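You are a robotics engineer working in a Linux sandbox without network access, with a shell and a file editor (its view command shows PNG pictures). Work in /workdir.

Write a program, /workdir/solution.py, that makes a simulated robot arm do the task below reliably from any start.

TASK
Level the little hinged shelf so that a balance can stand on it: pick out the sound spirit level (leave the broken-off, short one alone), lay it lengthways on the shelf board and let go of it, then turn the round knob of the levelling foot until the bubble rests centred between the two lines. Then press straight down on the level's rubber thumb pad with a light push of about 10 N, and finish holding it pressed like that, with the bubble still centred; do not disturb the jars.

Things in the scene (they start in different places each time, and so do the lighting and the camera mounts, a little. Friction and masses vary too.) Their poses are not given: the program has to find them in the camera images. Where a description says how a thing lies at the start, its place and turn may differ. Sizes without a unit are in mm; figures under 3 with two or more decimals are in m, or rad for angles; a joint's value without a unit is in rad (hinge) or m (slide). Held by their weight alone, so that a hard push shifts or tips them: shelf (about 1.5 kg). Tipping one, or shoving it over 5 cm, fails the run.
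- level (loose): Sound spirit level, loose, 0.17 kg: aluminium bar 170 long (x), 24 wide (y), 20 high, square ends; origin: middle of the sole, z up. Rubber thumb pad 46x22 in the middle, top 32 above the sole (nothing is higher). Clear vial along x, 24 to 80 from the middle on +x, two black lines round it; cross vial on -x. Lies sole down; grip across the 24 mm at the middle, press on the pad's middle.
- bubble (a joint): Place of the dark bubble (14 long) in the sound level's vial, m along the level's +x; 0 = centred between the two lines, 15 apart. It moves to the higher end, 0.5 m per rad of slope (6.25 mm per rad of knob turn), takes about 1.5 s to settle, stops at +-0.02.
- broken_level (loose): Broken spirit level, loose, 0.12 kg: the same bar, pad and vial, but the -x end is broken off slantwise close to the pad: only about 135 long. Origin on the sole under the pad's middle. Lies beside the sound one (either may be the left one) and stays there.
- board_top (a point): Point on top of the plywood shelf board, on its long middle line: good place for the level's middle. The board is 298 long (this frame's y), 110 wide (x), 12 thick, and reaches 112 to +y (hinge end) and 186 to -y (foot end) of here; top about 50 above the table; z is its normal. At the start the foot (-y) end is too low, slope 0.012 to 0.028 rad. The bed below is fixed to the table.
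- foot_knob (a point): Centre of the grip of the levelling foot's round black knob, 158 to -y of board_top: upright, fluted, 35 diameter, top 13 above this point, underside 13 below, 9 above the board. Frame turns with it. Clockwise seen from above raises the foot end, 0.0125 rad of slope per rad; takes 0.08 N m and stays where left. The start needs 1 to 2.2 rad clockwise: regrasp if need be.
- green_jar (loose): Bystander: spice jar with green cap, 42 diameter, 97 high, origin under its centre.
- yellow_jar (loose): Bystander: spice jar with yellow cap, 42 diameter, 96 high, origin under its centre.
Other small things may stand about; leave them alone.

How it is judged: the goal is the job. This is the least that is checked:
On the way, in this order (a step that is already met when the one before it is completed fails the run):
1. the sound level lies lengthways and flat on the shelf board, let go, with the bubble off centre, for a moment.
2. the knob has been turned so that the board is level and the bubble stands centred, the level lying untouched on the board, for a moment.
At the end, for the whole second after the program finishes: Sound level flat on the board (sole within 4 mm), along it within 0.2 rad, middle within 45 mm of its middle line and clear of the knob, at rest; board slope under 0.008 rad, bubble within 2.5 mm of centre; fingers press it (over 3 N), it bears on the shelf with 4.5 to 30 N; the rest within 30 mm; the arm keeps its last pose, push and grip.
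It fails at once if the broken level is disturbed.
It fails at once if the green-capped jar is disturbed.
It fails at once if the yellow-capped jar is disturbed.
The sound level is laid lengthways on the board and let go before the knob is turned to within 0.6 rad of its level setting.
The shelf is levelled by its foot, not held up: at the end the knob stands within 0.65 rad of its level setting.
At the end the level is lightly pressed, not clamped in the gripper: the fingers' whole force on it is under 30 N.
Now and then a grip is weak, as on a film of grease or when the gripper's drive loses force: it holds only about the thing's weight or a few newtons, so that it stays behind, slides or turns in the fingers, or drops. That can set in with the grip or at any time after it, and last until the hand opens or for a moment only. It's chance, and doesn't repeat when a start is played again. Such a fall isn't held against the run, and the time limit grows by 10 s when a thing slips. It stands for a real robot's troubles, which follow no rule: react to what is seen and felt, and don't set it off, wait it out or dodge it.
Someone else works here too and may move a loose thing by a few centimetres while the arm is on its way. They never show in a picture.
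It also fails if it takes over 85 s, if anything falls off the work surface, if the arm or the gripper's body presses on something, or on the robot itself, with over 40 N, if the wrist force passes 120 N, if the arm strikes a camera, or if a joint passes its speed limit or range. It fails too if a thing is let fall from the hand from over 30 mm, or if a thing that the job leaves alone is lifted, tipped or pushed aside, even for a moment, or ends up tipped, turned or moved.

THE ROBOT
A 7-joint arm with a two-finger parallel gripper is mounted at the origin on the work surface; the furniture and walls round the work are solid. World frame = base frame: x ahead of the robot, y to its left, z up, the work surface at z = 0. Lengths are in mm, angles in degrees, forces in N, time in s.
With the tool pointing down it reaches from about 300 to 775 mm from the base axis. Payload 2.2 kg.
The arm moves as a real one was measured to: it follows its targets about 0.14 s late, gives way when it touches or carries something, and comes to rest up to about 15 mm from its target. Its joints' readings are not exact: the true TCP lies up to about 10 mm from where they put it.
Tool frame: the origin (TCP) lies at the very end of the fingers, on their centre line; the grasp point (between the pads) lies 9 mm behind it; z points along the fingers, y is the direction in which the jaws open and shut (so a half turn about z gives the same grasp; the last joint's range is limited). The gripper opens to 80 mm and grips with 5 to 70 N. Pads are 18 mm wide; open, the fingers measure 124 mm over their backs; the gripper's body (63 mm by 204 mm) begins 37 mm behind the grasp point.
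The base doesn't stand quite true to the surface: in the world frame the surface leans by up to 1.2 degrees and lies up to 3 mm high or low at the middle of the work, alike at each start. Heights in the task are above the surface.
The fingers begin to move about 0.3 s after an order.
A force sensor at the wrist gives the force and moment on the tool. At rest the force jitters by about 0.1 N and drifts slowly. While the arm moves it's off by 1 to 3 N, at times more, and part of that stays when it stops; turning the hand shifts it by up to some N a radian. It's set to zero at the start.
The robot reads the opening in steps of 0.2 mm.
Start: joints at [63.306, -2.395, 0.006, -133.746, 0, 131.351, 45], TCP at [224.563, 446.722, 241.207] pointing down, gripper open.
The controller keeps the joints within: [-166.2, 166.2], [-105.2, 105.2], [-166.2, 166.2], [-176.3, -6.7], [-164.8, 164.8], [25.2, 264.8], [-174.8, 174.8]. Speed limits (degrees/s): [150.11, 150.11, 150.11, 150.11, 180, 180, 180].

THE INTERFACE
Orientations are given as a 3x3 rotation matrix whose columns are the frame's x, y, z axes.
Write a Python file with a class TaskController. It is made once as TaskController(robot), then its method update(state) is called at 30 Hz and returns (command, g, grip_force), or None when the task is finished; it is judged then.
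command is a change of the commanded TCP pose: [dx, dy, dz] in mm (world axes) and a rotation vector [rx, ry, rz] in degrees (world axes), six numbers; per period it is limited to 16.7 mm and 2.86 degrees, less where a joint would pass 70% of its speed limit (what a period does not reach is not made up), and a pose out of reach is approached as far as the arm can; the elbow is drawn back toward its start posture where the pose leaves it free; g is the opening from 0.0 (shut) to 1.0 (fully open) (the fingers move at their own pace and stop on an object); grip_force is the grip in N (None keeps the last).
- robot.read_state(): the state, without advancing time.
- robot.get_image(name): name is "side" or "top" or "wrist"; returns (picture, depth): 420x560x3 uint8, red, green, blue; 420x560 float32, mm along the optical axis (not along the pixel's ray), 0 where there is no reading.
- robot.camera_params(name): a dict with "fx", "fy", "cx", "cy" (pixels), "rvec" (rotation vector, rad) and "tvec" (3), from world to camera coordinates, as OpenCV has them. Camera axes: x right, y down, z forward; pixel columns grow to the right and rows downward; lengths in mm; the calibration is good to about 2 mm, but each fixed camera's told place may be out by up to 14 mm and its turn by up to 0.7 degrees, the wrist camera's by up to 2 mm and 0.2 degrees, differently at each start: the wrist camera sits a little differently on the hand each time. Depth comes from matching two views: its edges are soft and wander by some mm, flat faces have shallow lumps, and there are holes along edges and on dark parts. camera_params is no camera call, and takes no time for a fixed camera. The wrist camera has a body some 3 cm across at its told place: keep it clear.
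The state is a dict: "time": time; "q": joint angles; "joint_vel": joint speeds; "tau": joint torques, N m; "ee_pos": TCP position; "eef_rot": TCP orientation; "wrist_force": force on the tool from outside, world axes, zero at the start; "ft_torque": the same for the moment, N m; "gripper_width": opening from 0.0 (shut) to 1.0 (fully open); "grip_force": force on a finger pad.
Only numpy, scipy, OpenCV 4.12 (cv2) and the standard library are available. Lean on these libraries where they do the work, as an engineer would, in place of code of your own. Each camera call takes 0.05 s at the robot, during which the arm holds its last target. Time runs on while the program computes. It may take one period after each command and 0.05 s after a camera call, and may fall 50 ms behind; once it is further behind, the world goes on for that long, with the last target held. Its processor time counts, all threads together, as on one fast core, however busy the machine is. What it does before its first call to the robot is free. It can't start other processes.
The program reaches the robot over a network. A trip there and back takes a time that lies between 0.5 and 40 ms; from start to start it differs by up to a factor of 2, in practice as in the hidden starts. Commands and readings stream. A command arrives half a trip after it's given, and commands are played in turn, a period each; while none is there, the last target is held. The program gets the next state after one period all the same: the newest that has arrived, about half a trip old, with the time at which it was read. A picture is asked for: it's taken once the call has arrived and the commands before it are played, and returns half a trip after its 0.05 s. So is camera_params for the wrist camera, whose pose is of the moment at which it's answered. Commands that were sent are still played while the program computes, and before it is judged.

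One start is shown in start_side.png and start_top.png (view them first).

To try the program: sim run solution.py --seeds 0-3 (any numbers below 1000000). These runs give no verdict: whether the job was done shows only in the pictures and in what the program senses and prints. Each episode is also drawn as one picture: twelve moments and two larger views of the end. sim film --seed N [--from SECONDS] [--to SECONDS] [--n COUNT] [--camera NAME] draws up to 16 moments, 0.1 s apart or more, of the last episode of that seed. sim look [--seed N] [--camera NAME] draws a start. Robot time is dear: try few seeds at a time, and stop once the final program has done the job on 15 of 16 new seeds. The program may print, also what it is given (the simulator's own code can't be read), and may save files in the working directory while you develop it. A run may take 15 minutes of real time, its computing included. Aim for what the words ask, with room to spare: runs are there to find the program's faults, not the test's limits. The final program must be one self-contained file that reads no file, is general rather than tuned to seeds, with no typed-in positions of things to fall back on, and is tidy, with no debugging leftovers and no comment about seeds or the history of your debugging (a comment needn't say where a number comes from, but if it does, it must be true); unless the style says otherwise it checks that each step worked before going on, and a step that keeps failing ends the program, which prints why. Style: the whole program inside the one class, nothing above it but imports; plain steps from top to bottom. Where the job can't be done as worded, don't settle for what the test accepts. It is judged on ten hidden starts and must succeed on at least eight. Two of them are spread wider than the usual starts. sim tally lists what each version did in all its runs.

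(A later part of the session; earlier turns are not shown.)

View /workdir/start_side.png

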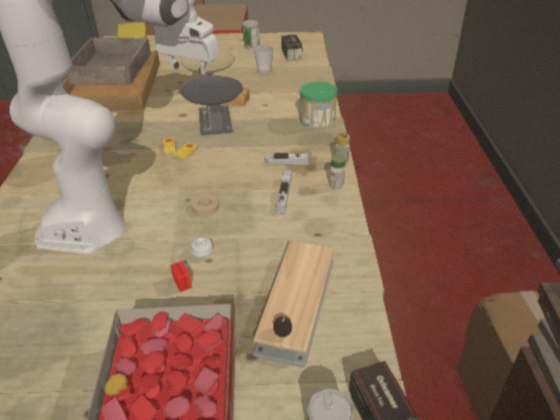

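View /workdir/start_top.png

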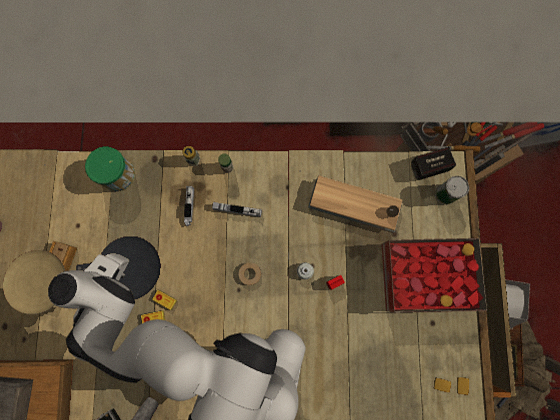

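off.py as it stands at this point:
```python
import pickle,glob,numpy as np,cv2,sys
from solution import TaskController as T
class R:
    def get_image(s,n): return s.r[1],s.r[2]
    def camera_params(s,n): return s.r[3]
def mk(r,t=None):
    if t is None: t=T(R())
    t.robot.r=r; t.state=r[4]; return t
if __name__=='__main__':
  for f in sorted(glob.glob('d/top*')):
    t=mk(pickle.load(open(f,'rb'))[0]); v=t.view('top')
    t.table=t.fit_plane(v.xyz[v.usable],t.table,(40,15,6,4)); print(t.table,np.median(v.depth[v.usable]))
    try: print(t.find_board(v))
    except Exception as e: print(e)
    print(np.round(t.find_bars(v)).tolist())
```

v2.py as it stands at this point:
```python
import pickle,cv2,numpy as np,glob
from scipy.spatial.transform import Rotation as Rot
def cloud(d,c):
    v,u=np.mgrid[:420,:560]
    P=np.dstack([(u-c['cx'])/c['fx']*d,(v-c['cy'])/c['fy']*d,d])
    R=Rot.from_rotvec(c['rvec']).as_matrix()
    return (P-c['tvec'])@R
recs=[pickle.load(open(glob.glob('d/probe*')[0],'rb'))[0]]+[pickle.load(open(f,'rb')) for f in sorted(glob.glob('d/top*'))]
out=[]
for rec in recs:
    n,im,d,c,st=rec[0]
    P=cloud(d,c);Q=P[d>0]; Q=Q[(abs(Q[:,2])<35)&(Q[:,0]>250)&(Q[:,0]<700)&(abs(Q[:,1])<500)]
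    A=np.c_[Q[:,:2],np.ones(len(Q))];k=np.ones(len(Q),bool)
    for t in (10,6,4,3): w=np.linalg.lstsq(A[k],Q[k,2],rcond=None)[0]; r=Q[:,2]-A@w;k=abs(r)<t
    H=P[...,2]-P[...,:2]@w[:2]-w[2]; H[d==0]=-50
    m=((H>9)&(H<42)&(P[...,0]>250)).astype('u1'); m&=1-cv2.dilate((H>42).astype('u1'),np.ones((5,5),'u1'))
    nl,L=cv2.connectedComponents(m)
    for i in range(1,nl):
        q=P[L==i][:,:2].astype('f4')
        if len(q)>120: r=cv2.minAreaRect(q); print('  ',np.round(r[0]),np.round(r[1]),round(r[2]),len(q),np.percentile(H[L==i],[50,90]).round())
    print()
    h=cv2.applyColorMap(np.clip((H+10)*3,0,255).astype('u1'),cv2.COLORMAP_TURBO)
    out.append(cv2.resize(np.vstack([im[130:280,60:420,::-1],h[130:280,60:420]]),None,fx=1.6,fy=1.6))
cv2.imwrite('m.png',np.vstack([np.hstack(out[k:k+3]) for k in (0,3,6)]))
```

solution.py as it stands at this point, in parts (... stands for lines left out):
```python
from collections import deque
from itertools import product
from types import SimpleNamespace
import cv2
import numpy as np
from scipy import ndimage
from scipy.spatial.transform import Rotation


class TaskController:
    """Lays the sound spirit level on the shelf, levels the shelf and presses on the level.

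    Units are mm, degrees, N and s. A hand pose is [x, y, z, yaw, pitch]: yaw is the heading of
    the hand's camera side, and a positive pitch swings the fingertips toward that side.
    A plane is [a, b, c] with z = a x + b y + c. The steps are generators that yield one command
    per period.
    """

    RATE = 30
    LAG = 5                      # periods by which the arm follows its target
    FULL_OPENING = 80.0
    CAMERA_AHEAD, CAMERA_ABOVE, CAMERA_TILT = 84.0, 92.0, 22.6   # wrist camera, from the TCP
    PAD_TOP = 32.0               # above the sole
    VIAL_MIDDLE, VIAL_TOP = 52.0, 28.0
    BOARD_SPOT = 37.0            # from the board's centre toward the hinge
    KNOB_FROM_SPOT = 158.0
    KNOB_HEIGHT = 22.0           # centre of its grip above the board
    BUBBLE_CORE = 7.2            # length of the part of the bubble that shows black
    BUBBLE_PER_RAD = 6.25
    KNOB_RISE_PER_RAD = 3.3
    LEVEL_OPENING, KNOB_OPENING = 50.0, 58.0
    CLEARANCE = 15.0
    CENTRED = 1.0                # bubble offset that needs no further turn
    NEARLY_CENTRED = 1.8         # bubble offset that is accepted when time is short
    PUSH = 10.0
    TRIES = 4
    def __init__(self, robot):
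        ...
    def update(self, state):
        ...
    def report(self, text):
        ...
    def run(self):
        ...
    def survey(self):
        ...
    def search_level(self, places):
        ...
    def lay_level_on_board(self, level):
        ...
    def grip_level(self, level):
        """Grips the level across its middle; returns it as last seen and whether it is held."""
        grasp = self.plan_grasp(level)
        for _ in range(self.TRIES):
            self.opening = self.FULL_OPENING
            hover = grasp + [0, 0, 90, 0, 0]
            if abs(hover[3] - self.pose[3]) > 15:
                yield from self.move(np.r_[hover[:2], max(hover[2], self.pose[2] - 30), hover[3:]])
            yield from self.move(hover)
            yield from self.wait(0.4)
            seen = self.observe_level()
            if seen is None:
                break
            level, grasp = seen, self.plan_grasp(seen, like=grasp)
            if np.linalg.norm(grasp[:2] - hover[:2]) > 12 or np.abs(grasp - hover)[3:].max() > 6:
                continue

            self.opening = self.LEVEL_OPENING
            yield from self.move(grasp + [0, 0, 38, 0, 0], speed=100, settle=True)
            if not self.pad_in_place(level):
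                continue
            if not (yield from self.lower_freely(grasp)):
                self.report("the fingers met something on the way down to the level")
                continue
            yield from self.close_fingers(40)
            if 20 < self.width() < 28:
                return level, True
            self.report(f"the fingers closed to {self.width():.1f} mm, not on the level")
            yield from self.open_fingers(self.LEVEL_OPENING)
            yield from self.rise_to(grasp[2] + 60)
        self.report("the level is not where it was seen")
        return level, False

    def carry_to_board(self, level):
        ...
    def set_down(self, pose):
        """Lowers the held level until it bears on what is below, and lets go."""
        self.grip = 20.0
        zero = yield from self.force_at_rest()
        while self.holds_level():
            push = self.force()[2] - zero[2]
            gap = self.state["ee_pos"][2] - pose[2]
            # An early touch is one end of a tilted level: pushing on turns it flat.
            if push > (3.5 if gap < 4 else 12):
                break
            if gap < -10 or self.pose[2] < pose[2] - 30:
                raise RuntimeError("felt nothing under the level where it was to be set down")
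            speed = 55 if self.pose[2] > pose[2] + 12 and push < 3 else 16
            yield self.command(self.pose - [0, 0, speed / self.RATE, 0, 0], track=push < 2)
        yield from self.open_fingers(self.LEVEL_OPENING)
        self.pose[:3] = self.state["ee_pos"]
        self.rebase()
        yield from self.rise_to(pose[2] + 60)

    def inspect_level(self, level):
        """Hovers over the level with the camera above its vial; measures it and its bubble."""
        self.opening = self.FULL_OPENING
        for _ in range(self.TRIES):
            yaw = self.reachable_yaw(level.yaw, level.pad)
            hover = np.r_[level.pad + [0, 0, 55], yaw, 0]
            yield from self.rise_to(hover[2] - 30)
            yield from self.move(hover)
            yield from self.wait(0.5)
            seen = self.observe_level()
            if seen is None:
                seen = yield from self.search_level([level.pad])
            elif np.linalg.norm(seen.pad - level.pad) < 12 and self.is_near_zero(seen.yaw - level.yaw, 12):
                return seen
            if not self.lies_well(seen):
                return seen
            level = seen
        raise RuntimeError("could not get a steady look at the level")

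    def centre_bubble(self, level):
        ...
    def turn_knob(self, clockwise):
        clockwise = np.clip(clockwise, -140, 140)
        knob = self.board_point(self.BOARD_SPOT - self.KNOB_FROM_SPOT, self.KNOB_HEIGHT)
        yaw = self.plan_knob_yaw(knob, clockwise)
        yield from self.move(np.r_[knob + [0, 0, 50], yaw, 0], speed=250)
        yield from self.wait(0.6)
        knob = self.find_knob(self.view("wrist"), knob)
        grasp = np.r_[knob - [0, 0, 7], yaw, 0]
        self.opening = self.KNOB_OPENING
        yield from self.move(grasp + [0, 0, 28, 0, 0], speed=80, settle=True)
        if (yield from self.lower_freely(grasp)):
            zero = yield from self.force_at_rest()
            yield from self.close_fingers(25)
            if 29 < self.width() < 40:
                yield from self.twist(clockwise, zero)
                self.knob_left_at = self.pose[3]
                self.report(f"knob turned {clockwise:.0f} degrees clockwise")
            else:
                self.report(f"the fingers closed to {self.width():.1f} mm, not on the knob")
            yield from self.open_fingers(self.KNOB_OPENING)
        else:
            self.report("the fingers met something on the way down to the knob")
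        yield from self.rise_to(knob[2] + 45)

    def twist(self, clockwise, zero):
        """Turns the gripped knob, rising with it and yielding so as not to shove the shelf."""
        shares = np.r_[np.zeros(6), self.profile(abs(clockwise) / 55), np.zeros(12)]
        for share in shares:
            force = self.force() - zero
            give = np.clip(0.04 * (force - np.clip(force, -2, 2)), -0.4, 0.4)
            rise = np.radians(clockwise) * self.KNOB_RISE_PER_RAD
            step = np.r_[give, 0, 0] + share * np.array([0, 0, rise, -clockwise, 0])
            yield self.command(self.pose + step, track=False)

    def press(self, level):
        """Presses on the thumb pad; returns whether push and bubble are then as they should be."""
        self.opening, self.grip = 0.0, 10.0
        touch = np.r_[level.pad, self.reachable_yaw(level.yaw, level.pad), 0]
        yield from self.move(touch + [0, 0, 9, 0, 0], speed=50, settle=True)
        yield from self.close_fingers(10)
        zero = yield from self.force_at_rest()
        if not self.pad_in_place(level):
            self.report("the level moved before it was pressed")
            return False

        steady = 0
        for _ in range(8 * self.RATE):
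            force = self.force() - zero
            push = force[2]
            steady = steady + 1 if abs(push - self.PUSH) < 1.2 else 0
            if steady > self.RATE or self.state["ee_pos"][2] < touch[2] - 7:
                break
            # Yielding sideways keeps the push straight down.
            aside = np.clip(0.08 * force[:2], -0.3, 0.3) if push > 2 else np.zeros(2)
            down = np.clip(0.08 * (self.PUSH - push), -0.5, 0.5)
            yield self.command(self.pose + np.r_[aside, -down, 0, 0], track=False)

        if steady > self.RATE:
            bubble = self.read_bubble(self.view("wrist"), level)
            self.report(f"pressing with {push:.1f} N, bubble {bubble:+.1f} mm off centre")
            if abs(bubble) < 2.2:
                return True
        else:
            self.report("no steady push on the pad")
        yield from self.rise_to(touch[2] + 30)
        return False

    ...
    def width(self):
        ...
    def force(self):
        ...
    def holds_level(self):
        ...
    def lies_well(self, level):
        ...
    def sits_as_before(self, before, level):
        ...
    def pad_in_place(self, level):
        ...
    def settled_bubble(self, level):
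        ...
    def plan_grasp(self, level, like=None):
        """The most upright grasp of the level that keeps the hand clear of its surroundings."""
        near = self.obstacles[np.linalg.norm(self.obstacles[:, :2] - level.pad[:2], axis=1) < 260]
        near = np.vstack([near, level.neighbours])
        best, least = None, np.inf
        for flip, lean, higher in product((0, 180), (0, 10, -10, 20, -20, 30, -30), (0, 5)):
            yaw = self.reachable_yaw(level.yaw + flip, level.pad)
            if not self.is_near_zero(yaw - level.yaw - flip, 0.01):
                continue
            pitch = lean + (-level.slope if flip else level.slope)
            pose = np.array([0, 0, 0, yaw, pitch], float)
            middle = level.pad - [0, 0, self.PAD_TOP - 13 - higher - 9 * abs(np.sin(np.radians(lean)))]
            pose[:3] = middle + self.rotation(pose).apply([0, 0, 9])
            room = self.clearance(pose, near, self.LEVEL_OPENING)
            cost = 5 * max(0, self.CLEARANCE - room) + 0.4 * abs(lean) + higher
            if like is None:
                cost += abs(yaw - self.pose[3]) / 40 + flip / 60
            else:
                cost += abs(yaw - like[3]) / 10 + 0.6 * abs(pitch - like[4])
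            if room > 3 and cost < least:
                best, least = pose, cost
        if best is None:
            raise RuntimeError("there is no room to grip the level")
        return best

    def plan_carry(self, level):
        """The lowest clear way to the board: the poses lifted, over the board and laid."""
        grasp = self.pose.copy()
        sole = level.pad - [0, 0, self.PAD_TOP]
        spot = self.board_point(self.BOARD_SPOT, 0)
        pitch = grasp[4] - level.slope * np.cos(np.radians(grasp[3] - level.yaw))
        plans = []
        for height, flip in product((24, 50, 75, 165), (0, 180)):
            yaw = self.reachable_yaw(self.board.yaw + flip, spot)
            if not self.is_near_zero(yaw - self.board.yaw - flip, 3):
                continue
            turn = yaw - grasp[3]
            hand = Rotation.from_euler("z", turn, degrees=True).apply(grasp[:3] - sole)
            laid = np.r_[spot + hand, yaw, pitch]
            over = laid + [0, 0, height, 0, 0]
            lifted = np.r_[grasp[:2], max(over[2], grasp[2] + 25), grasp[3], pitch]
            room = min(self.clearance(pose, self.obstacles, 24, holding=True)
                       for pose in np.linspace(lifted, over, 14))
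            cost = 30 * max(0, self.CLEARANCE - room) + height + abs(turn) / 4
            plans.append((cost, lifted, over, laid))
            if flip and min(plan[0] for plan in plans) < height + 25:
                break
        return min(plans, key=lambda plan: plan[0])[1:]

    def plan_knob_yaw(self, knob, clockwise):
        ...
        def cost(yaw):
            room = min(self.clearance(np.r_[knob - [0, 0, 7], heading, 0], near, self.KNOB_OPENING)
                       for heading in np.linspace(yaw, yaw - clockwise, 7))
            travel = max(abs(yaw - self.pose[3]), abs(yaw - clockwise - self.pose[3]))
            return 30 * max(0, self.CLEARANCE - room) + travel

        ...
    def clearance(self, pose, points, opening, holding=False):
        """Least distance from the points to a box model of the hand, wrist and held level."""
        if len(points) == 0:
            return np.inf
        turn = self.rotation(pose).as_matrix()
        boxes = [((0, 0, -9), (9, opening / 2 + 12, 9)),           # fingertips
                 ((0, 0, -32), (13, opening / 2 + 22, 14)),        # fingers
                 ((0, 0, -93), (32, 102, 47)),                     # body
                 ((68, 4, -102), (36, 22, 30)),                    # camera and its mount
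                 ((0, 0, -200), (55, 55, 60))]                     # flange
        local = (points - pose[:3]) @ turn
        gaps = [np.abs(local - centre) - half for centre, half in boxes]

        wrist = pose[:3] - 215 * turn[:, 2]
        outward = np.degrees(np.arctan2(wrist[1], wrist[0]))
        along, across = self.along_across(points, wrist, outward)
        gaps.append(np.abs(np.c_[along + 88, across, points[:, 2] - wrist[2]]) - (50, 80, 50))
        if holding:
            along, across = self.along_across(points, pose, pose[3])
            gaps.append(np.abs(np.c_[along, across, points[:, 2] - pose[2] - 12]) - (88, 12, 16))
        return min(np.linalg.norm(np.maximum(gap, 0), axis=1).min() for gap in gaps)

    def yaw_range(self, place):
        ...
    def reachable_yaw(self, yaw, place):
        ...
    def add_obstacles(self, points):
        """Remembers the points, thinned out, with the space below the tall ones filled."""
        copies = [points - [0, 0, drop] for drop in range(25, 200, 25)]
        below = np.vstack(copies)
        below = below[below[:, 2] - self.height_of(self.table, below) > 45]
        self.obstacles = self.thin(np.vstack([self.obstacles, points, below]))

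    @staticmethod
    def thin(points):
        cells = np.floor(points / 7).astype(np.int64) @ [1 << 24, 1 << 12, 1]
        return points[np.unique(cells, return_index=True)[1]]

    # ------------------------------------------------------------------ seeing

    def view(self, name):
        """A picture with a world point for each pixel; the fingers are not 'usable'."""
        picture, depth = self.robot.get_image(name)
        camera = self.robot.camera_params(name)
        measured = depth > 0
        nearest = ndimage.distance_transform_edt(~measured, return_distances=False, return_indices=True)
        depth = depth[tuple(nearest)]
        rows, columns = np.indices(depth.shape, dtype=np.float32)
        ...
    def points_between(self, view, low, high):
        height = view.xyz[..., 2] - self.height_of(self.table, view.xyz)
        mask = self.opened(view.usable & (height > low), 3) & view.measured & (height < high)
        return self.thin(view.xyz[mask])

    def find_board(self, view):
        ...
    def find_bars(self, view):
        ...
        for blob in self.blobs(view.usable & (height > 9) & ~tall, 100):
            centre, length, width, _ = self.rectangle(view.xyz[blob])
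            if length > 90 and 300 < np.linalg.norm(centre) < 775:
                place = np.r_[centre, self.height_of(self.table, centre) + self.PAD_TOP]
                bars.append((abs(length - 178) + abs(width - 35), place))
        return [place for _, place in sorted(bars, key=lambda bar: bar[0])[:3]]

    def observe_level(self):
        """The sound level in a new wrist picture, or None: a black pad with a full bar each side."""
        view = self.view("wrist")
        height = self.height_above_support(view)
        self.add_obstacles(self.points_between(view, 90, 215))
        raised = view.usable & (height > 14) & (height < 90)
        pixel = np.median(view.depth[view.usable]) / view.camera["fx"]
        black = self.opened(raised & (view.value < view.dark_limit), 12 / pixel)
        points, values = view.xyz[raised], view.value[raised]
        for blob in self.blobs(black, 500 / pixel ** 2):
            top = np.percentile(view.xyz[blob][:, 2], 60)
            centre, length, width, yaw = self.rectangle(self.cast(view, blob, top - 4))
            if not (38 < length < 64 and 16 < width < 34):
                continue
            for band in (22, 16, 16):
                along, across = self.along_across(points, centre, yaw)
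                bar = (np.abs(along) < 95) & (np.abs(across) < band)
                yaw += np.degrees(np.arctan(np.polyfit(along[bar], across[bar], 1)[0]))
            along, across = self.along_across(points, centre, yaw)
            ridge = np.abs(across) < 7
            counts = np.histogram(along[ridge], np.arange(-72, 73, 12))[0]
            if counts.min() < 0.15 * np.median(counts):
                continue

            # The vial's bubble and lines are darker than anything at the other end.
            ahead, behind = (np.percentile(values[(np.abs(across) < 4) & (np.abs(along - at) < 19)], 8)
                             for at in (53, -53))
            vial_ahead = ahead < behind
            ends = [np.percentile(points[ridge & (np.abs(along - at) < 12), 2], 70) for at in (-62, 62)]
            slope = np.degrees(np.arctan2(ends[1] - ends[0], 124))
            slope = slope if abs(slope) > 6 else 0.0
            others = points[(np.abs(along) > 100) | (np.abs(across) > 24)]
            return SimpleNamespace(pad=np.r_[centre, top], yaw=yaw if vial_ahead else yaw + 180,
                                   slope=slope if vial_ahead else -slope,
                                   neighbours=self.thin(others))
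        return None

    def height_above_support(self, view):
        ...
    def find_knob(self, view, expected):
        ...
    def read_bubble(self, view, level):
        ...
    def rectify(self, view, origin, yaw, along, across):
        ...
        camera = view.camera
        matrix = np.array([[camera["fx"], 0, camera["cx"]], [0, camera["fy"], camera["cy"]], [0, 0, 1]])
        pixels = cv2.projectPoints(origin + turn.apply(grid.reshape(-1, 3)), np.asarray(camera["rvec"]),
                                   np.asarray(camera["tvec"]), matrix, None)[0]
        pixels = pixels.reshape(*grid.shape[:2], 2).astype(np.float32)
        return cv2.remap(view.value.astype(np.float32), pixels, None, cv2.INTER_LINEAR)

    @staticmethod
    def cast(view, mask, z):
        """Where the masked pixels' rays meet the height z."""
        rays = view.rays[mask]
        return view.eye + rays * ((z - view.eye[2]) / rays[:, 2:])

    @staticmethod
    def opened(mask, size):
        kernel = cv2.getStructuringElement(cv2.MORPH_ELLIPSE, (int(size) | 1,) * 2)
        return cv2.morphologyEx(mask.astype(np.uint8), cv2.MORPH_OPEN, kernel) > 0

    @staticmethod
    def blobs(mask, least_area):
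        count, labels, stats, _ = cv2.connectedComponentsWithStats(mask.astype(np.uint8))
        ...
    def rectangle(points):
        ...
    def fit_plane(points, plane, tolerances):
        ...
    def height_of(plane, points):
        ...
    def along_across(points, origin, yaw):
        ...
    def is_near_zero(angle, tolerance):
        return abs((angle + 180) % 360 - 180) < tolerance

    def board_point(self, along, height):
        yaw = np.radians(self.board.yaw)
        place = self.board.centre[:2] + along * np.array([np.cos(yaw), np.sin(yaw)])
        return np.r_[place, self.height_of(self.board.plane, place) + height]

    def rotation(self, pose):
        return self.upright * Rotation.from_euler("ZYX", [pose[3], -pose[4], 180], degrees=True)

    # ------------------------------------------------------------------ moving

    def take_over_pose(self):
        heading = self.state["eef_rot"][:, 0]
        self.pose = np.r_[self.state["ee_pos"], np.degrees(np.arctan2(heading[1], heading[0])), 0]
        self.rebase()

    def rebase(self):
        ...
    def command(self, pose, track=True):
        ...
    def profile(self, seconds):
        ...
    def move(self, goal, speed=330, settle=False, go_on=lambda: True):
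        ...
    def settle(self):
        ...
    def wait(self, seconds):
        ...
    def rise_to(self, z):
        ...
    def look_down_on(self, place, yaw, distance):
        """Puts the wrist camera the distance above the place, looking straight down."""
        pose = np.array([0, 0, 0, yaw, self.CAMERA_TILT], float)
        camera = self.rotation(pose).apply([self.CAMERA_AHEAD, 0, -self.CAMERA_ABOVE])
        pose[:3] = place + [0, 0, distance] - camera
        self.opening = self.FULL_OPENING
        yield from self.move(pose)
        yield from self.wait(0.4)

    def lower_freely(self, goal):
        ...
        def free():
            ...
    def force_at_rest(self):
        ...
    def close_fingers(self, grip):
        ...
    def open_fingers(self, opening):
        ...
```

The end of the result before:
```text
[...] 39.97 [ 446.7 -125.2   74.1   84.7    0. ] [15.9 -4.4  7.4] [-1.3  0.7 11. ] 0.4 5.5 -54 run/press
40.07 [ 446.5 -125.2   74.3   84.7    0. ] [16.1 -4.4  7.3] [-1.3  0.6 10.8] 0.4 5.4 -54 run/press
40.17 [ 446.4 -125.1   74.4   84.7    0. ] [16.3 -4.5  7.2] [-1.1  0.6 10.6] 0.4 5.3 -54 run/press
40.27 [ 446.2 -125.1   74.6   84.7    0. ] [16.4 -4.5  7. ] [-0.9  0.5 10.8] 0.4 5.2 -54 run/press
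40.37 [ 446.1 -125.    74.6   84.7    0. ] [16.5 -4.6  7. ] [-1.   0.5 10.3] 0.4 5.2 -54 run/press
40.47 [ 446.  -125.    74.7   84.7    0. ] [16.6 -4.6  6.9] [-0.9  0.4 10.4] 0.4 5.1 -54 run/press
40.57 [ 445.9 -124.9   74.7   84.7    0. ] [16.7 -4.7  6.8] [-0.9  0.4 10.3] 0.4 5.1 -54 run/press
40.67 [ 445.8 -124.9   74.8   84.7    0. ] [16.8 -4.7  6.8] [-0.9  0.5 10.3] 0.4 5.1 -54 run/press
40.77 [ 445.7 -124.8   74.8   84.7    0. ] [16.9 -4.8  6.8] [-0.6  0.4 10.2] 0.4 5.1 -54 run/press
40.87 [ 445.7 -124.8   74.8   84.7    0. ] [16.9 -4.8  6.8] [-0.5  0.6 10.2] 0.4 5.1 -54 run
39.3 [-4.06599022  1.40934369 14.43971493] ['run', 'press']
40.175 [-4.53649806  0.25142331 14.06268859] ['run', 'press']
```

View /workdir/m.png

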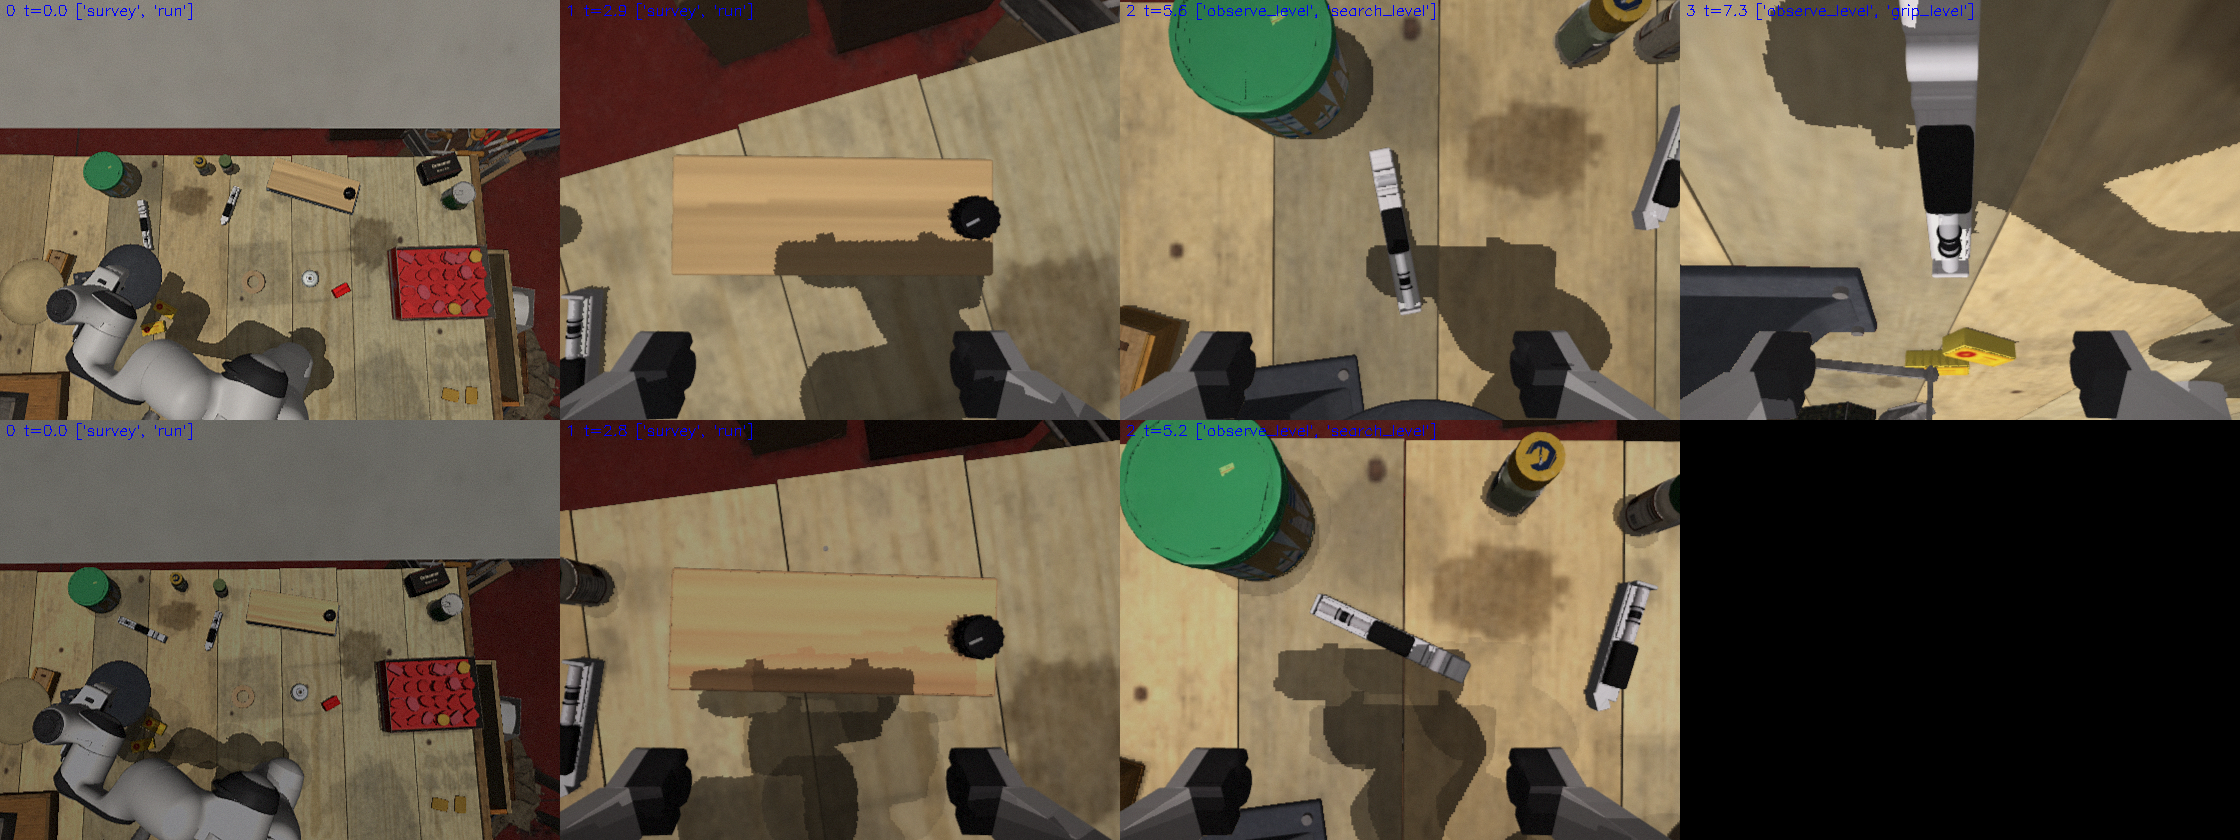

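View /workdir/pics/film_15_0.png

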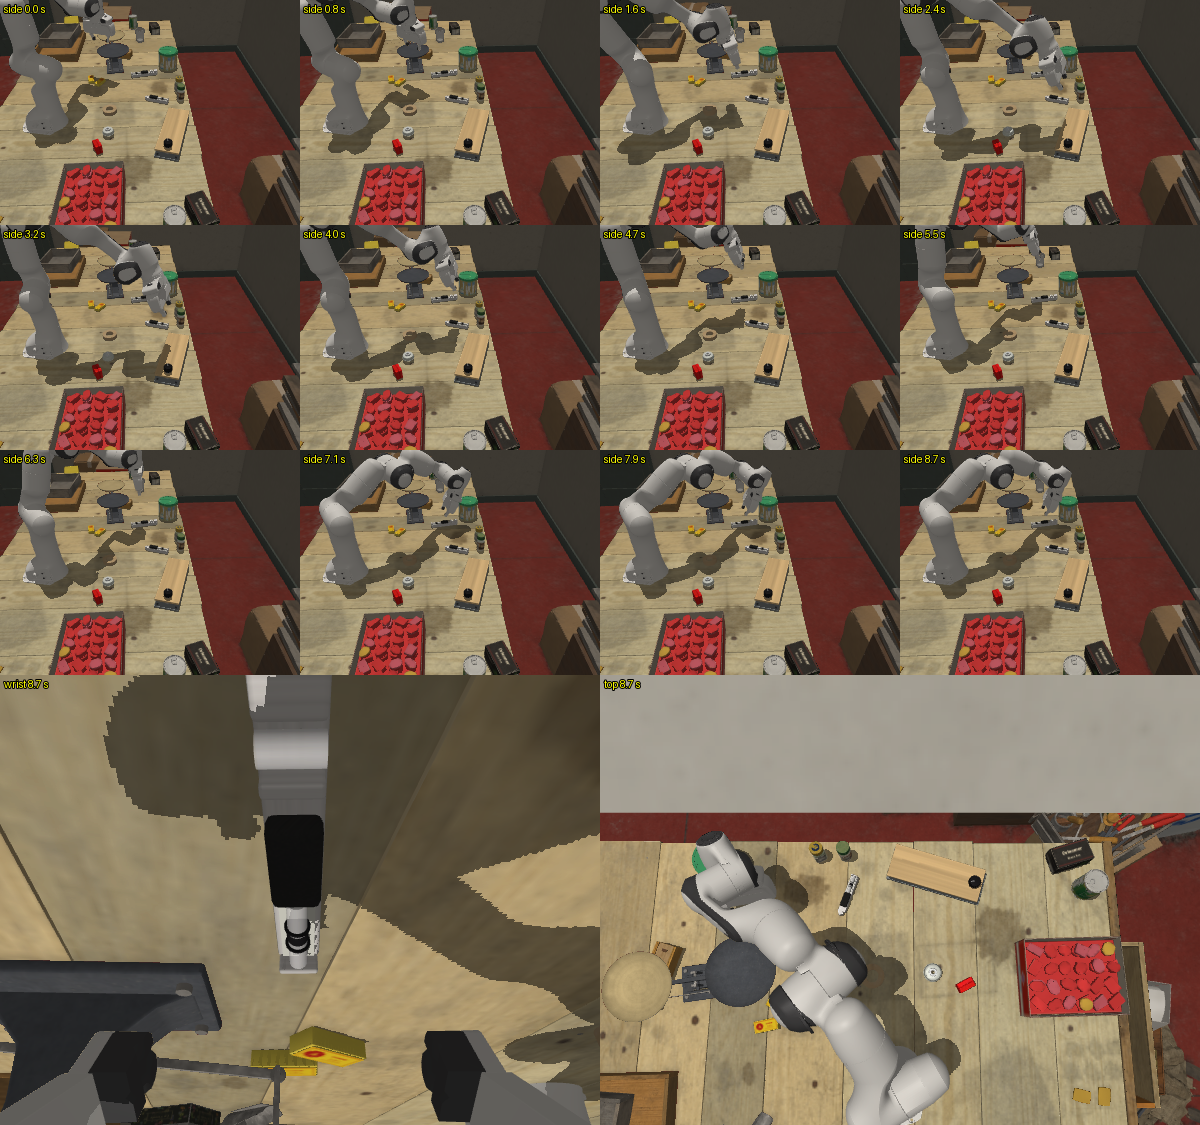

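```bash
cd /workdir; cat > ob.py <<'E'
from off import *
from scipy.spatial.transform import Rotation
np.set_printoptions(suppress=True,linewidth=200)
def replay(tag,n):
    rec,log,bub=pickle.load(open(f'd/run{tag}.pk','rb'))
    t=mk(rec[0]); t.take_over_pose()
    g=t.survey(); next(g); mk(rec[1],t)
    try:
        while 1: next(g)
    except StopIteration: pass
    L=[]
    for r in rec[2:n]:
        mk(r,t); L.append(t.observe_level())
    return t,L,rec,log
if __name__=='__main__':
  out=[]
  for n in (3,4):
    t,L,rec,log=replay('19889944',n)
    im=np.zeros((900,900,3),'u1')
    O=t.obstacles[np.argsort(t.obstacles[:,2])]
    C=cv2.applyColorMap(np.clip(O[:,2]*1.2,0,255).astype('u1')[:,None],cv2.COLORMAP_TURBO)[:,0]
    px=lambda p:(int(900-(p[1]-200)*1.8),int(900-(p[0]-220)*1.8))
    for p,c in zip(O,C): cv2.circle(im,px(p),4,c.tolist(),-1)
    cv2.circle(im,px(L[0].pad),8,(255,255,255),-1)
    for x in range(300,701,100):
        for y in range(300,701,100): cv2.putText(im,f'+{x},{y}',px((x,y)),0,.4,(255,255,255))
    out.append(im)
    m=(O[:,0]<400)&(O[:,1]>300)&(O[:,1]<550); print(np.percentile(O[m,2],[50,80,90,95,99,100]), t.height_of(t.table,np.array([300,420])))
  cv2.imwrite('m.png',np.hstack(out))
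E
python3 ob.py
```

View /workdir/m.png

```text
  2.9 s  shelf at [ 598. -129.   43.], heading 73
[115.9371583  159.57065188 178.20471326 183.38072275 192.49778016 213.84371758] -2.157507536604433
  2.9 s  shelf at [ 598. -129.   43.], heading 73
[115.9371583  159.57065188 178.20471326 183.38072275 192.49778016 213.84371758] 0.6214343022354489
```

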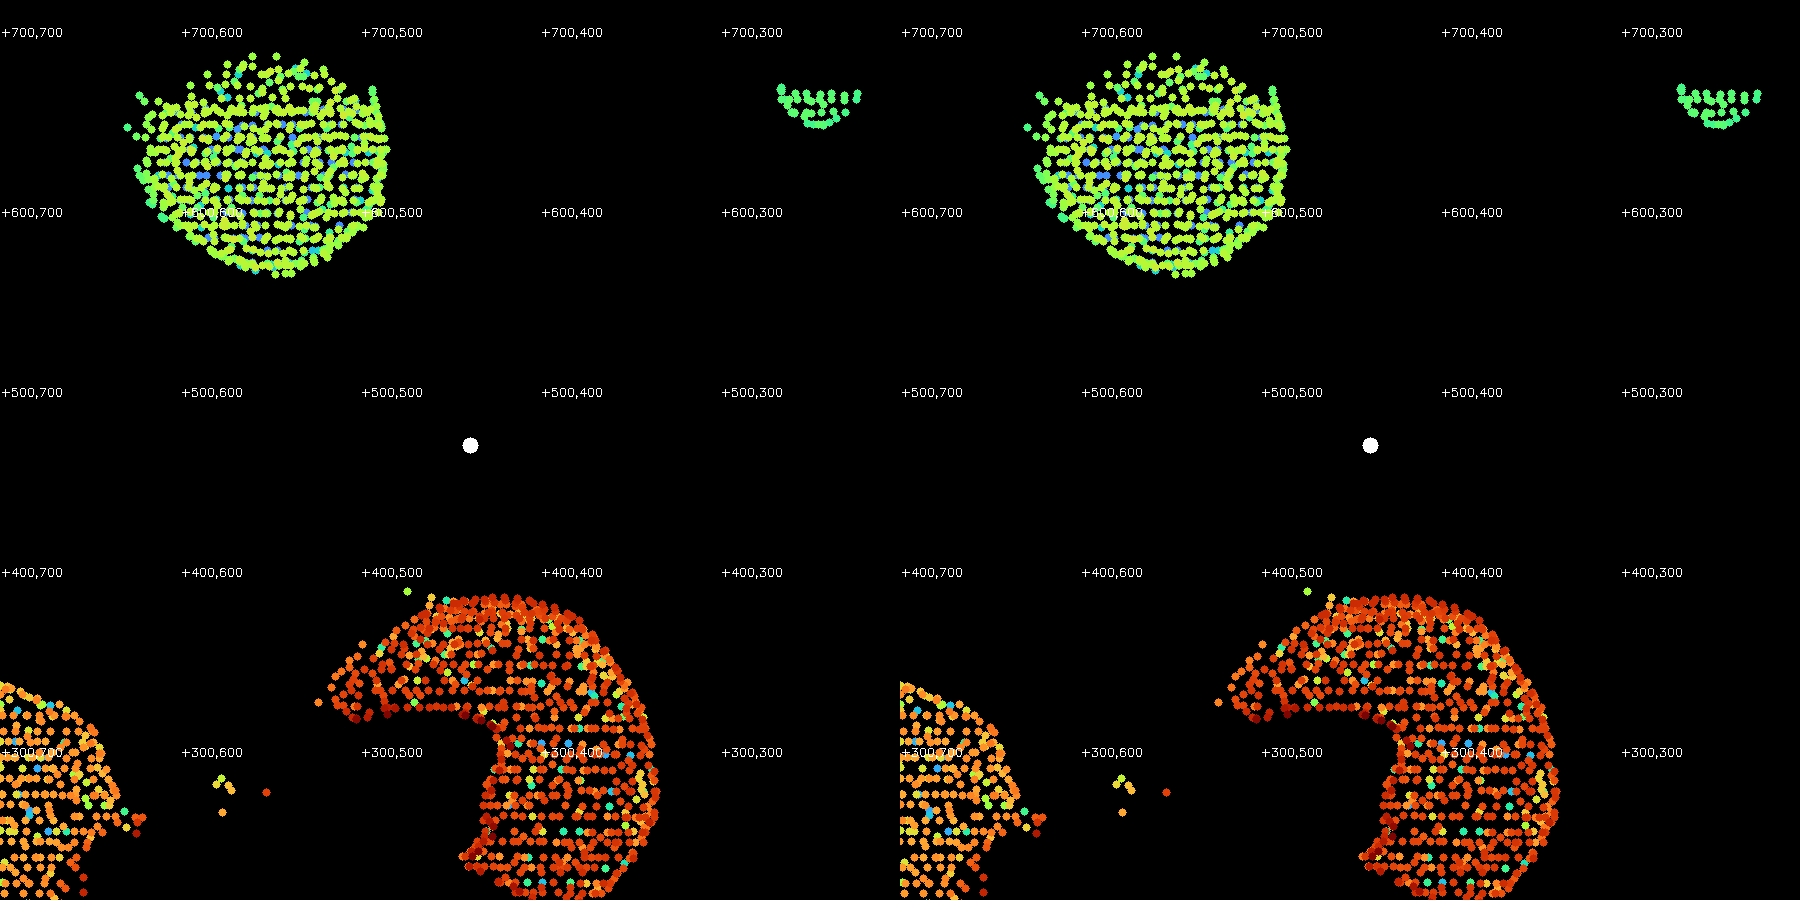

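```bash
cd /workdir; cat > fk.py <<'E'
import numpy as np
def fk(q):
    a=[0,0,0,82.5,-82.5,0,88];d=[333,0,316,0,384,0,0];al=np.radians([0,-90,90,90,-90,90,90]);T=np.eye(4);o=[]
    for i in range(7):
        c,s,ca,sa=np.cos(np.radians(q[i])),np.sin(np.radians(q[i])),np.cos(al[i]),np.sin(al[i])
        T=T@np.array([[c,-s,0,a[i]],[s*ca,c*ca,-sa,-d[i]*sa],[s*sa,c*sa,ca,d[i]*ca],[0,0,0,1]]);o.append(T)
    return o
E
cat > w.py <<'E'
from off import *
from fk import fk
from v2 import cloud
np.set_printoptions(suppress=True)
P=[]
for f in sorted(glob.glob('d/top*')):
    for r in pickle.load(open(f,'rb')):
        p=cloud(r[2],r[3])[r[2]>0]; P.append(p[(p[:,2]>230)&(p[:,2]<900)])
st=r[4]; F=fk(st['q']); print(np.linalg.inv(F[6])@np.r_[st['ee_pos'],1], F[5].round(2))
ims=[]
P=np.vstack(P); L=(P-F[5][:3,3])@F[5][:3,:3]; L=L[(abs(L)<240).all(1)]
for a,b in ((0,1),(2,1),(0,2)):
    im=np.zeros((720,720),'u1'); np.add.at(im,((360-L[:,b]*1.5).astype(int),(360+L[:,a]*1.5).astype(int)),60)
    for k in range(-200,201,50): im[int(360+k*1.5),::4]=128; im[::4,int(360+k*1.5)]=128
    im[360]=im[:,360]=200; ims.append(im)
cv2.imwrite('m.png',np.hstack(ims))
for t in ('19889944','19901037','19734792'):
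  rec,log,bub=pickle.load(open(f'd/run{t}.pk','rb'))
  for r in rec[2:5]:
    st=r[4];F=fk(st['q']);w=F[5][:3,3];f=F[4][:3,2]; z7=st['eef_rot'][:,2]; w7=st['ee_pos']-219*z7
    az=np.arctan2(w7[1],w7[0]); g=np.array([np.cos(az),np.sin(az),-0.7]); ax=np.cross(z7,g); ax/=np.linalg.norm(ax)
    print(w.round(),f.round(2),F[5][:3,2].round(2),'|',ax.round(2),(w7+88*np.cross(z7,ax)).round())
E
python3 w.py | tail -16
```

View /workdir/m.png

```text
   [449. 134.] [ 33. 179.] 48 367 [22. 31.]
   [460. 297.] [ 35. 139.] 80 333 [21. 31.]
   [288.  79.] [75. 77.] 0 293 [17. 23.]

[ -0.   -0.  219.2   1. ] [[  0.45   0.     0.89 185.33]
 [  0.89   0.    -0.45 368.16]
 [ -0.     1.    -0.   460.41]
 [  0.     0.     0.     1.  ]]
[345. 364. 480.] [ 0.54  0.62 -0.56] [ 0.84 -0.44  0.33] | [ 0.84 -0.42  0.33] [347. 363. 480.]
[524. 409. 323.] [ 0.6   0.59 -0.54] [ 0.56 -0.79 -0.24] | [ 0.5  -0.85 -0.2 ] [520. 416. 325.]
[377.  71. 459.] [ 0.72  0.14 -0.67] [ 0.3  -0.94  0.13] | [ 0.3  -0.95  0.13] [377.  71. 458.]
[456. 120. 311.] [ 0.52  0.1  -0.85] [ 0.78 -0.47  0.42] | [ 0.59 -0.65  0.47] [440. 133. 300.]
[462. 116. 262.] [ 0.47  0.01 -0.88] [ 0.81 -0.42  0.42] | [ 0.59 -0.64  0.49] [443. 130. 249.]
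[417. 246. 469.] [ 0.68  0.42 -0.6 ] [ 0.66 -0.71  0.26] | [ 0.67 -0.69  0.26] [418. 245. 470.]
[458. 229. 274.] [ 0.44  0.31 -0.84] [ 0.3  -0.94 -0.19] | [ 0.29 -0.94 -0.19] [458. 230. 274.]
[473. 220. 274.] [ 0.46  0.3  -0.84] [ 0.27 -0.94 -0.19] | [ 0.26 -0.95 -0.19] [472. 221. 274.]
```

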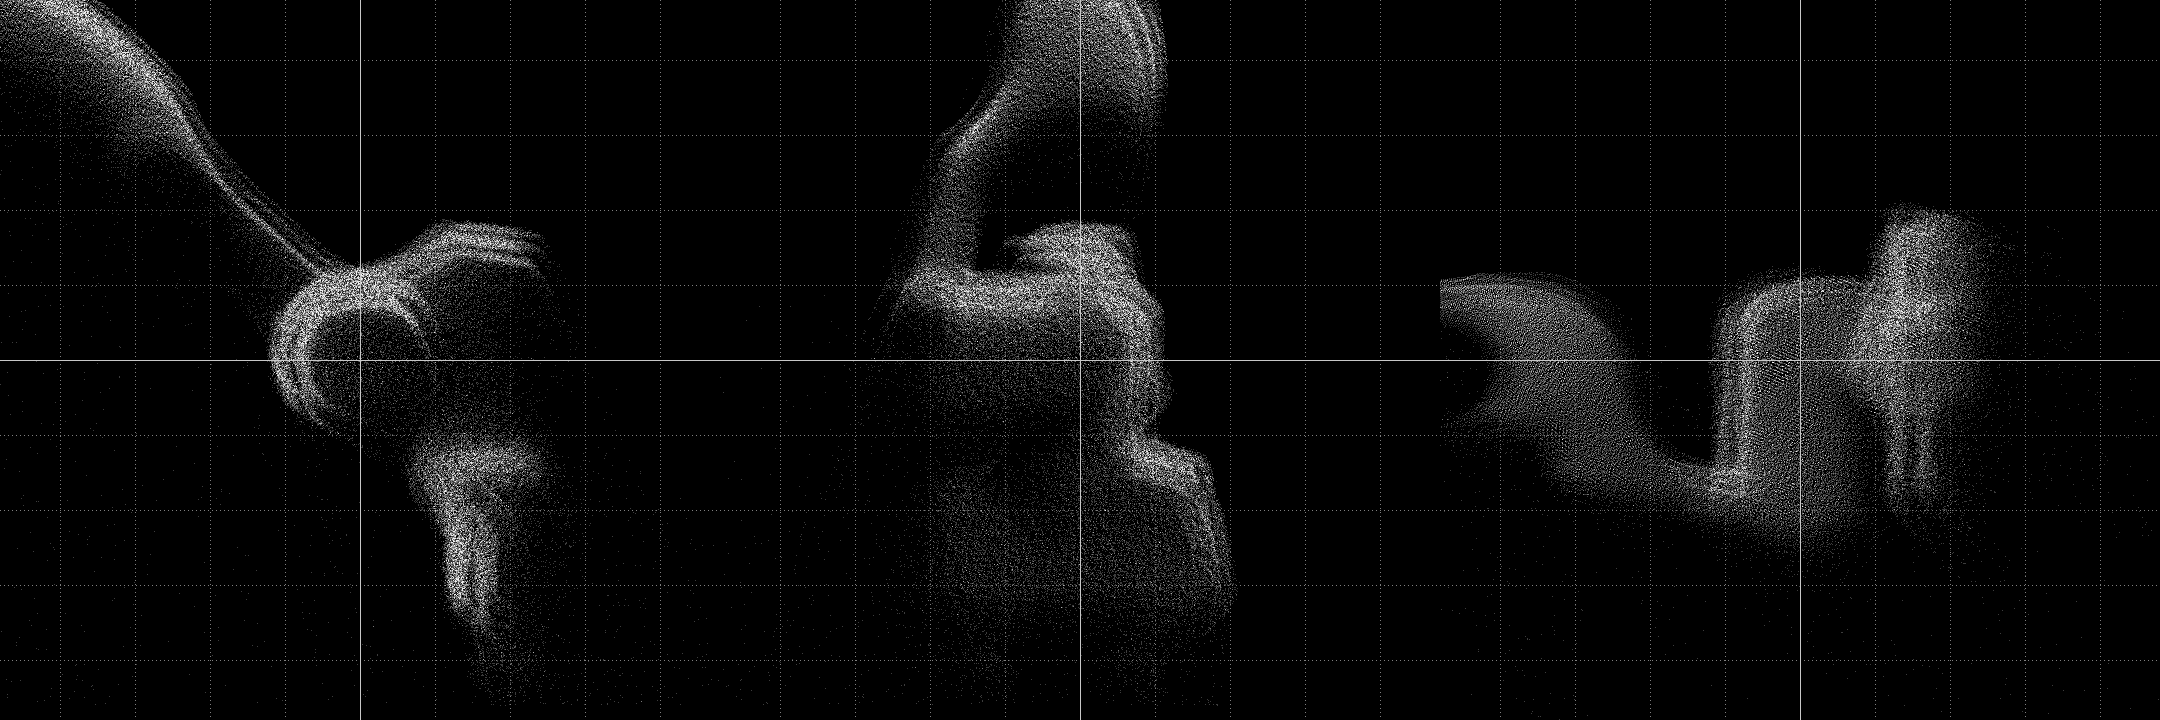

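```bash
cd /workdir; python3 - <<'E'
exec(open('ed.py').read())
import re
s=re.sub(r"(\w+) \+ \[0, 0, (\w+), 0, 0\]",r"self.above(\1, \2)",s)
rep("self.pose - [0, 0, speed / self.RATE, 0, 0]","self.above(self.pose, -speed / self.RATE)")
rep("hover = np.r_[level.pad + [0, 0, 55], yaw, 0]","hover = self.above(self.pointing_down(level.pad, yaw), 55)")
rep("np.r_[knob + [0, 0, 50], yaw, 0]","self.above(self.pointing_down(knob, yaw), 50)")
rep("np.r_[knob - [0, 0, 7], yaw, 0]","self.pointing_down(knob - [0, 0, 7], yaw)")
rep("np.r_[knob - [0, 0, 7], heading, 0], near, self.KNOB_OPENING)\n                       for heading","self.pointing_down(knob - [0, 0, 7], turned), near, self.KNOB_OPENING)\n                       for turned")
rep("np.r_[give, 0, 0] + share * np.array([0, 0, rise, -clockwise, 0])","np.r_[give, 0, 0, 0] + share * np.array([0, 0, rise, -clockwise, 0, 0])")
rep("np.r_[level.pad, self.reachable_yaw(level.yaw, level.pad), 0]","self.pointing_down(level.pad, self.reachable_yaw(level.yaw, level.pad))")
rep("np.r_[aside, -down, 0, 0]","np.r_[aside, -down, 0, 0, 0]")
rep("np.r_[spot + hand, yaw, pitch]","np.r_[spot + hand, yaw, pitch, 0]")
rep("grasp[2] + 25), grasp[3], pitch]","grasp[2] + 25), grasp[3], pitch, grasp[5]]")
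rep("[pose[3], -pose[4], 180]","[pose[3], -pose[4], 180 + pose[5]]")
rep('np.r_[self.state["ee_pos"], np.degrees(np.arctan2(heading[1], heading[0])), 0]','self.pointing_down(self.state["ee_pos"], np.degrees(np.arctan2(heading[1], heading[0])))')
rep("np.array([0, 0, 0, yaw, self.CAMERA_TILT], float)","np.array([0, 0, 0, yaw, self.CAMERA_TILT, 0], float)")
rep("    def rotation(self, pose):",'''    @staticmethod
    def pointing_down(position, yaw):
        return np.r_[position, yaw, 0.0, 0.0]

    @staticmethod
    def above(pose, height):
        return pose + [0, 0, height, 0, 0, 0]

    def rotation(self, pose):''')
rep('''A hand pose is [x, y, z, yaw, pitch]: yaw is the heading of
    the hand's camera side, and a positive pitch swings the fingertips toward that side.
''','''A hand pose is [x, y, z, yaw, pitch, roll]: yaw is the heading
    of the hand's camera side, a positive pitch swings the fingertips toward that side, and roll
    swings them in the direction in which the jaws open.
''')
between("        best, least = None, np.inf","    def plan_carry",'''        options = []
        for flip, lean, roll, higher in product((0, 180), range(-30, 31, 10), (0, 10, -10), (0, 5)):
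            yaw = self.reachable_yaw(level.yaw + flip, level.pad)
            if not self.is_near_zero(yaw - level.yaw - flip, 0.01) or (roll and not higher):
                continue
            pitch = lean + (-level.slope if flip else level.slope)
            pose = np.array([0, 0, 0, yaw, pitch, roll], float)
            height = 13 + higher + 6 * abs(np.sin(np.radians(lean)))
            pose[:3] = level.pad + [0, 0, height - self.PAD_TOP] + self.rotation(pose).apply([0, 0, 9])
            cost = 0.5 * abs(lean) + 1.5 * abs(roll) + higher
            if like is None:
                cost += abs(yaw - self.pose[3]) / 40 + flip / 60
            else:
                cost += abs(yaw - like[3]) / 10 + 0.6 * np.abs(pose - like)[4:].sum()
            options.append((cost, pose))

        best, least = None, np.inf
        for cost, pose in sorted(options, key=lambda option: option[0]):
            if cost > least:
                break
            room = self.clearance(pose, near, self.LEVEL_OPENING)
            cost += 4 * max(0, self.CLEARANCE - room)
            if room > 2 and cost < least:
                best, least = pose, cost
        if best is None:
            raise RuntimeError("there is no room to grip the level")
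        return best

''')
rep("level.pad[:2], axis=1) < 260]","level.pad[:2], axis=1) < 290]")
between("        wrist = pose[:3] - 215","        if holding:",'''        # The housing of the sixth joint: a cylinder at right angles to the hand and the forearm.
        wrist = pose[:3] - 219 * turn[:, 2]
        axis = np.cross(turn[:, 2], np.r_[wrist[:2] / np.linalg.norm(wrist[:2]), -1.4])
        axis /= np.linalg.norm(axis)
        offset = points - wrist - 88 * np.cross(turn[:, 2], axis)
        axial = offset @ axis
        radial = np.linalg.norm(offset - np.outer(axial, axis), axis=1)
        gaps.append(np.c_[np.abs(axial + 40) - 85, radial - 50])
''')
rep("((0, 0, -200), (55, 55, 60))]","((0, 0, -220), (48, 48, 80))]")
rep('''        mask = self.opened(view.usable & (height > low), 3) & view.measured & (height < high)
''','''        beyond = cv2.dilate((height > high).astype(np.uint8), np.ones((9, 9), np.uint8)) > 0
        mask = self.opened(view.usable & (height > low), 3) & view.measured & ~beyond
''')
rep("def observe_level(self):","def observe_level(self, expected=None):")
rep('''        """The sound level in a new wrist picture, or None: a black pad with a full bar each side."""
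''','''        """The sound level in a new wrist picture, or None: a black pad with a full bar each side.

        Close to where it is expected it can't be the broken one, and its ends may be out of view.
        """
''')
rep('''            if not (38 < length < 64 and 16 < width < 34):
                continue
''','''            if not (38 < length < 68 and 16 < width < 34):
                continue
''')
rep('''            counts = np.histogram(along[ridge], np.arange(-72, 73, 12))[0]
            if counts.min() < 0.15 * np.median(counts):
''','''            known = expected is not None and np.linalg.norm(centre - expected.pad[:2]) < 45
            reach = 48 if known else 72
            counts = np.histogram(along[ridge], np.arange(-reach, reach + 1, 12))[0]
            if counts.min() < max(0.15 * np.median(counts), 50 / pixel ** 2):
''')
rep("np.abs(along - at) < 12), 2], 70) for at in (-62, 62)]","np.abs(along - at) < 19), 2], 70) for at in (-53, 53)]")
rep("ends[1] - ends[0], 124","ends[1] - ends[0], 106")
s=s.replace("seen = self.observe_level()","seen = self.observe_level(level)")
between("            steady = steady + 1","            bubble = self.read_bubble(self.view(\"wrist\"), level)\n            self.report(f\"pressing",'''            sideways = np.linalg.norm(force[:2])
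            steady = steady + 1 if abs(push - self.PUSH) < 1.5 and sideways < 2 else 0
            if steady > 20 or self.state["ee_pos"][2] < touch[2] - 7:
                break
            # The push only builds up as far as yielding sideways keeps it straight down.
            aside = np.clip(0.16 * force[:2], -0.5, 0.5) if push > 1.5 else np.zeros(2)
            down = np.clip(0.07 * (self.PUSH - push - 2 * max(sideways - 0.5, 0)), -0.5, 0.5)
            yield self.command(self.pose + np.r_[aside, -down, 0, 0, 0], track=False)

        if abs(push - self.PUSH) < 3:
''')
save()
E
cat > mc.py <<'E'
from ob import *
from types import SimpleNamespace as NS
import time
t,L,rec,log=replay('19889944',3)
t.pose=np.array([500,400,280,0,22,0.])
def show(l):
    try:
        t0=time.time(); g=t.plan_grasp(l); return g[3:].round().tolist(),round(t.clearance(g,np.vstack([t.obstacles,l.neighbours]),50)),round(time.time()-t0,2)
    except RuntimeError as e: return 'NONE'
print(show(L[0]))
for x in (450,475,500,540):
  for y in (380,440):
    print(x,y,[show(NS(pad=np.array([x,y,27.]),yaw=a,slope=0,neighbours=np.empty((0,3)))) for a in (0,30,60,90,120,150)])
for tag,n in (('19900953',3),('19901037',3),('19734792',5)):
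    t,L,rec,log=replay(tag,n); t.pose=np.array([500,400,280,0,22,0.]); print(tag,L[-1].pad,L[-1].yaw,show(L[-1]))
E
python3 mc.py
```

```text
  2.9 s  shelf at [ 598. -129.   43.], heading 73
([10.0, -20.0, 10.0], 26, 0.07)
450 380 [([0.0, -20.0, 0.0], 14, 0.02), ([30.0, -30.0, 10.0], 16, 0.06), 'NONE', 'NONE', ([120.0, 30.0, 0.0], 19, 0.03), ([-30.0, -20.0, 0.0], 17, 0.02)]
450 440 [([0.0, -20.0, 0.0], 18, 0.02), ([30.0, -20.0, 0.0], 11, 0.06), 'NONE', 'NONE', 'NONE', ([-30.0, -30.0, 0.0], 20, 0.04)]
475 380 [([0.0, -20.0, 0.0], 27, 0.02), ([30.0, -30.0, 0.0], 19, 0.02), ([60.0, -30.0, 10.0], 10, 0.07), ([90.0, 30.0, 10.0], 7, 0.04), ([120.0, 20.0, 0.0], 19, 0.02), ([150.0, 20.0, 0.0], 17, 0.02)]
475 440 [([0.0, -20.0, 0.0], 20, 0.02), ([210.0, 20.0, 0.0], 12, 0.05), ([240.0, 30.0, 0.0], 7, 0.07), 'NONE', ([120.0, 30.0, 10.0], 13, 0.07), ([-30.0, -20.0, 10.0], 17, 0.06)]
500 380 [([0.0, -20.0, 0.0], 27, 0.01), ([30.0, -20.0, 0.0], 22, 0.01), ([60.0, -10.0, 10.0], 18, 0.04), ([90.0, 30.0, 0.0], 17, 0.02), ([120.0, 20.0, 0.0], 36, 0.02), ([150.0, 20.0, 0.0], 41, 0.02)]
500 440 [([0.0, -10.0, 0.0], 17, 0.01), ([210.0, 20.0, 0.0], 16, 0.03), ([240.0, 20.0, 0.0], 14, 0.04), ([90.0, 0.0, 10.0], 16, 0.02), ([120.0, 30.0, -10.0], 16, 0.06), ([-30.0, -20.0, 10.0], 4, 0.07)]
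540 380 [([0.0, -10.0, 0.0], 12, 0.02), ([30.0, -10.0, 0.0], 19, 0.01), ([60.0, 0.0, 10.0], 21, 0.02), ([90.0, 20.0, 0.0], 37, 0.01), ([120.0, 10.0, 0.0], 25, 0.01), ([150.0, 10.0, 0.0], 23, 0.01)]
540 440 ['NONE', ([210.0, 10.0, 0.0], 16, 0.02), ([240.0, 10.0, 0.0], 16, 0.02), ([90.0, 30.0, 0.0], 23, 0.02), ([120.0, 30.0, -10.0], 2, 0.06), 'NONE']
  2.8 s  shelf at [553. -97.  44.], heading 80
19900953 [510.51062012 405.79382324  27.03235013] 64.73419643486085 ([65.0, 10.0, 10.0], 26, 0.03)
  2.6 s  shelf at [ 451. -102.   44.], heading 82
19901037 [553.30285645  93.31360626  25.93412389] 116.21785738402913 ([116.0, 0.0, 10.0], 14, 0.02)
  2.9 s  shelf at [ 611. -118.   44.], heading 75
19734792 [600.35211182 292.4493103   25.40576233] 48.23211228603187 ([48.0, 20.0, 0.0], 15, 0.01)
```

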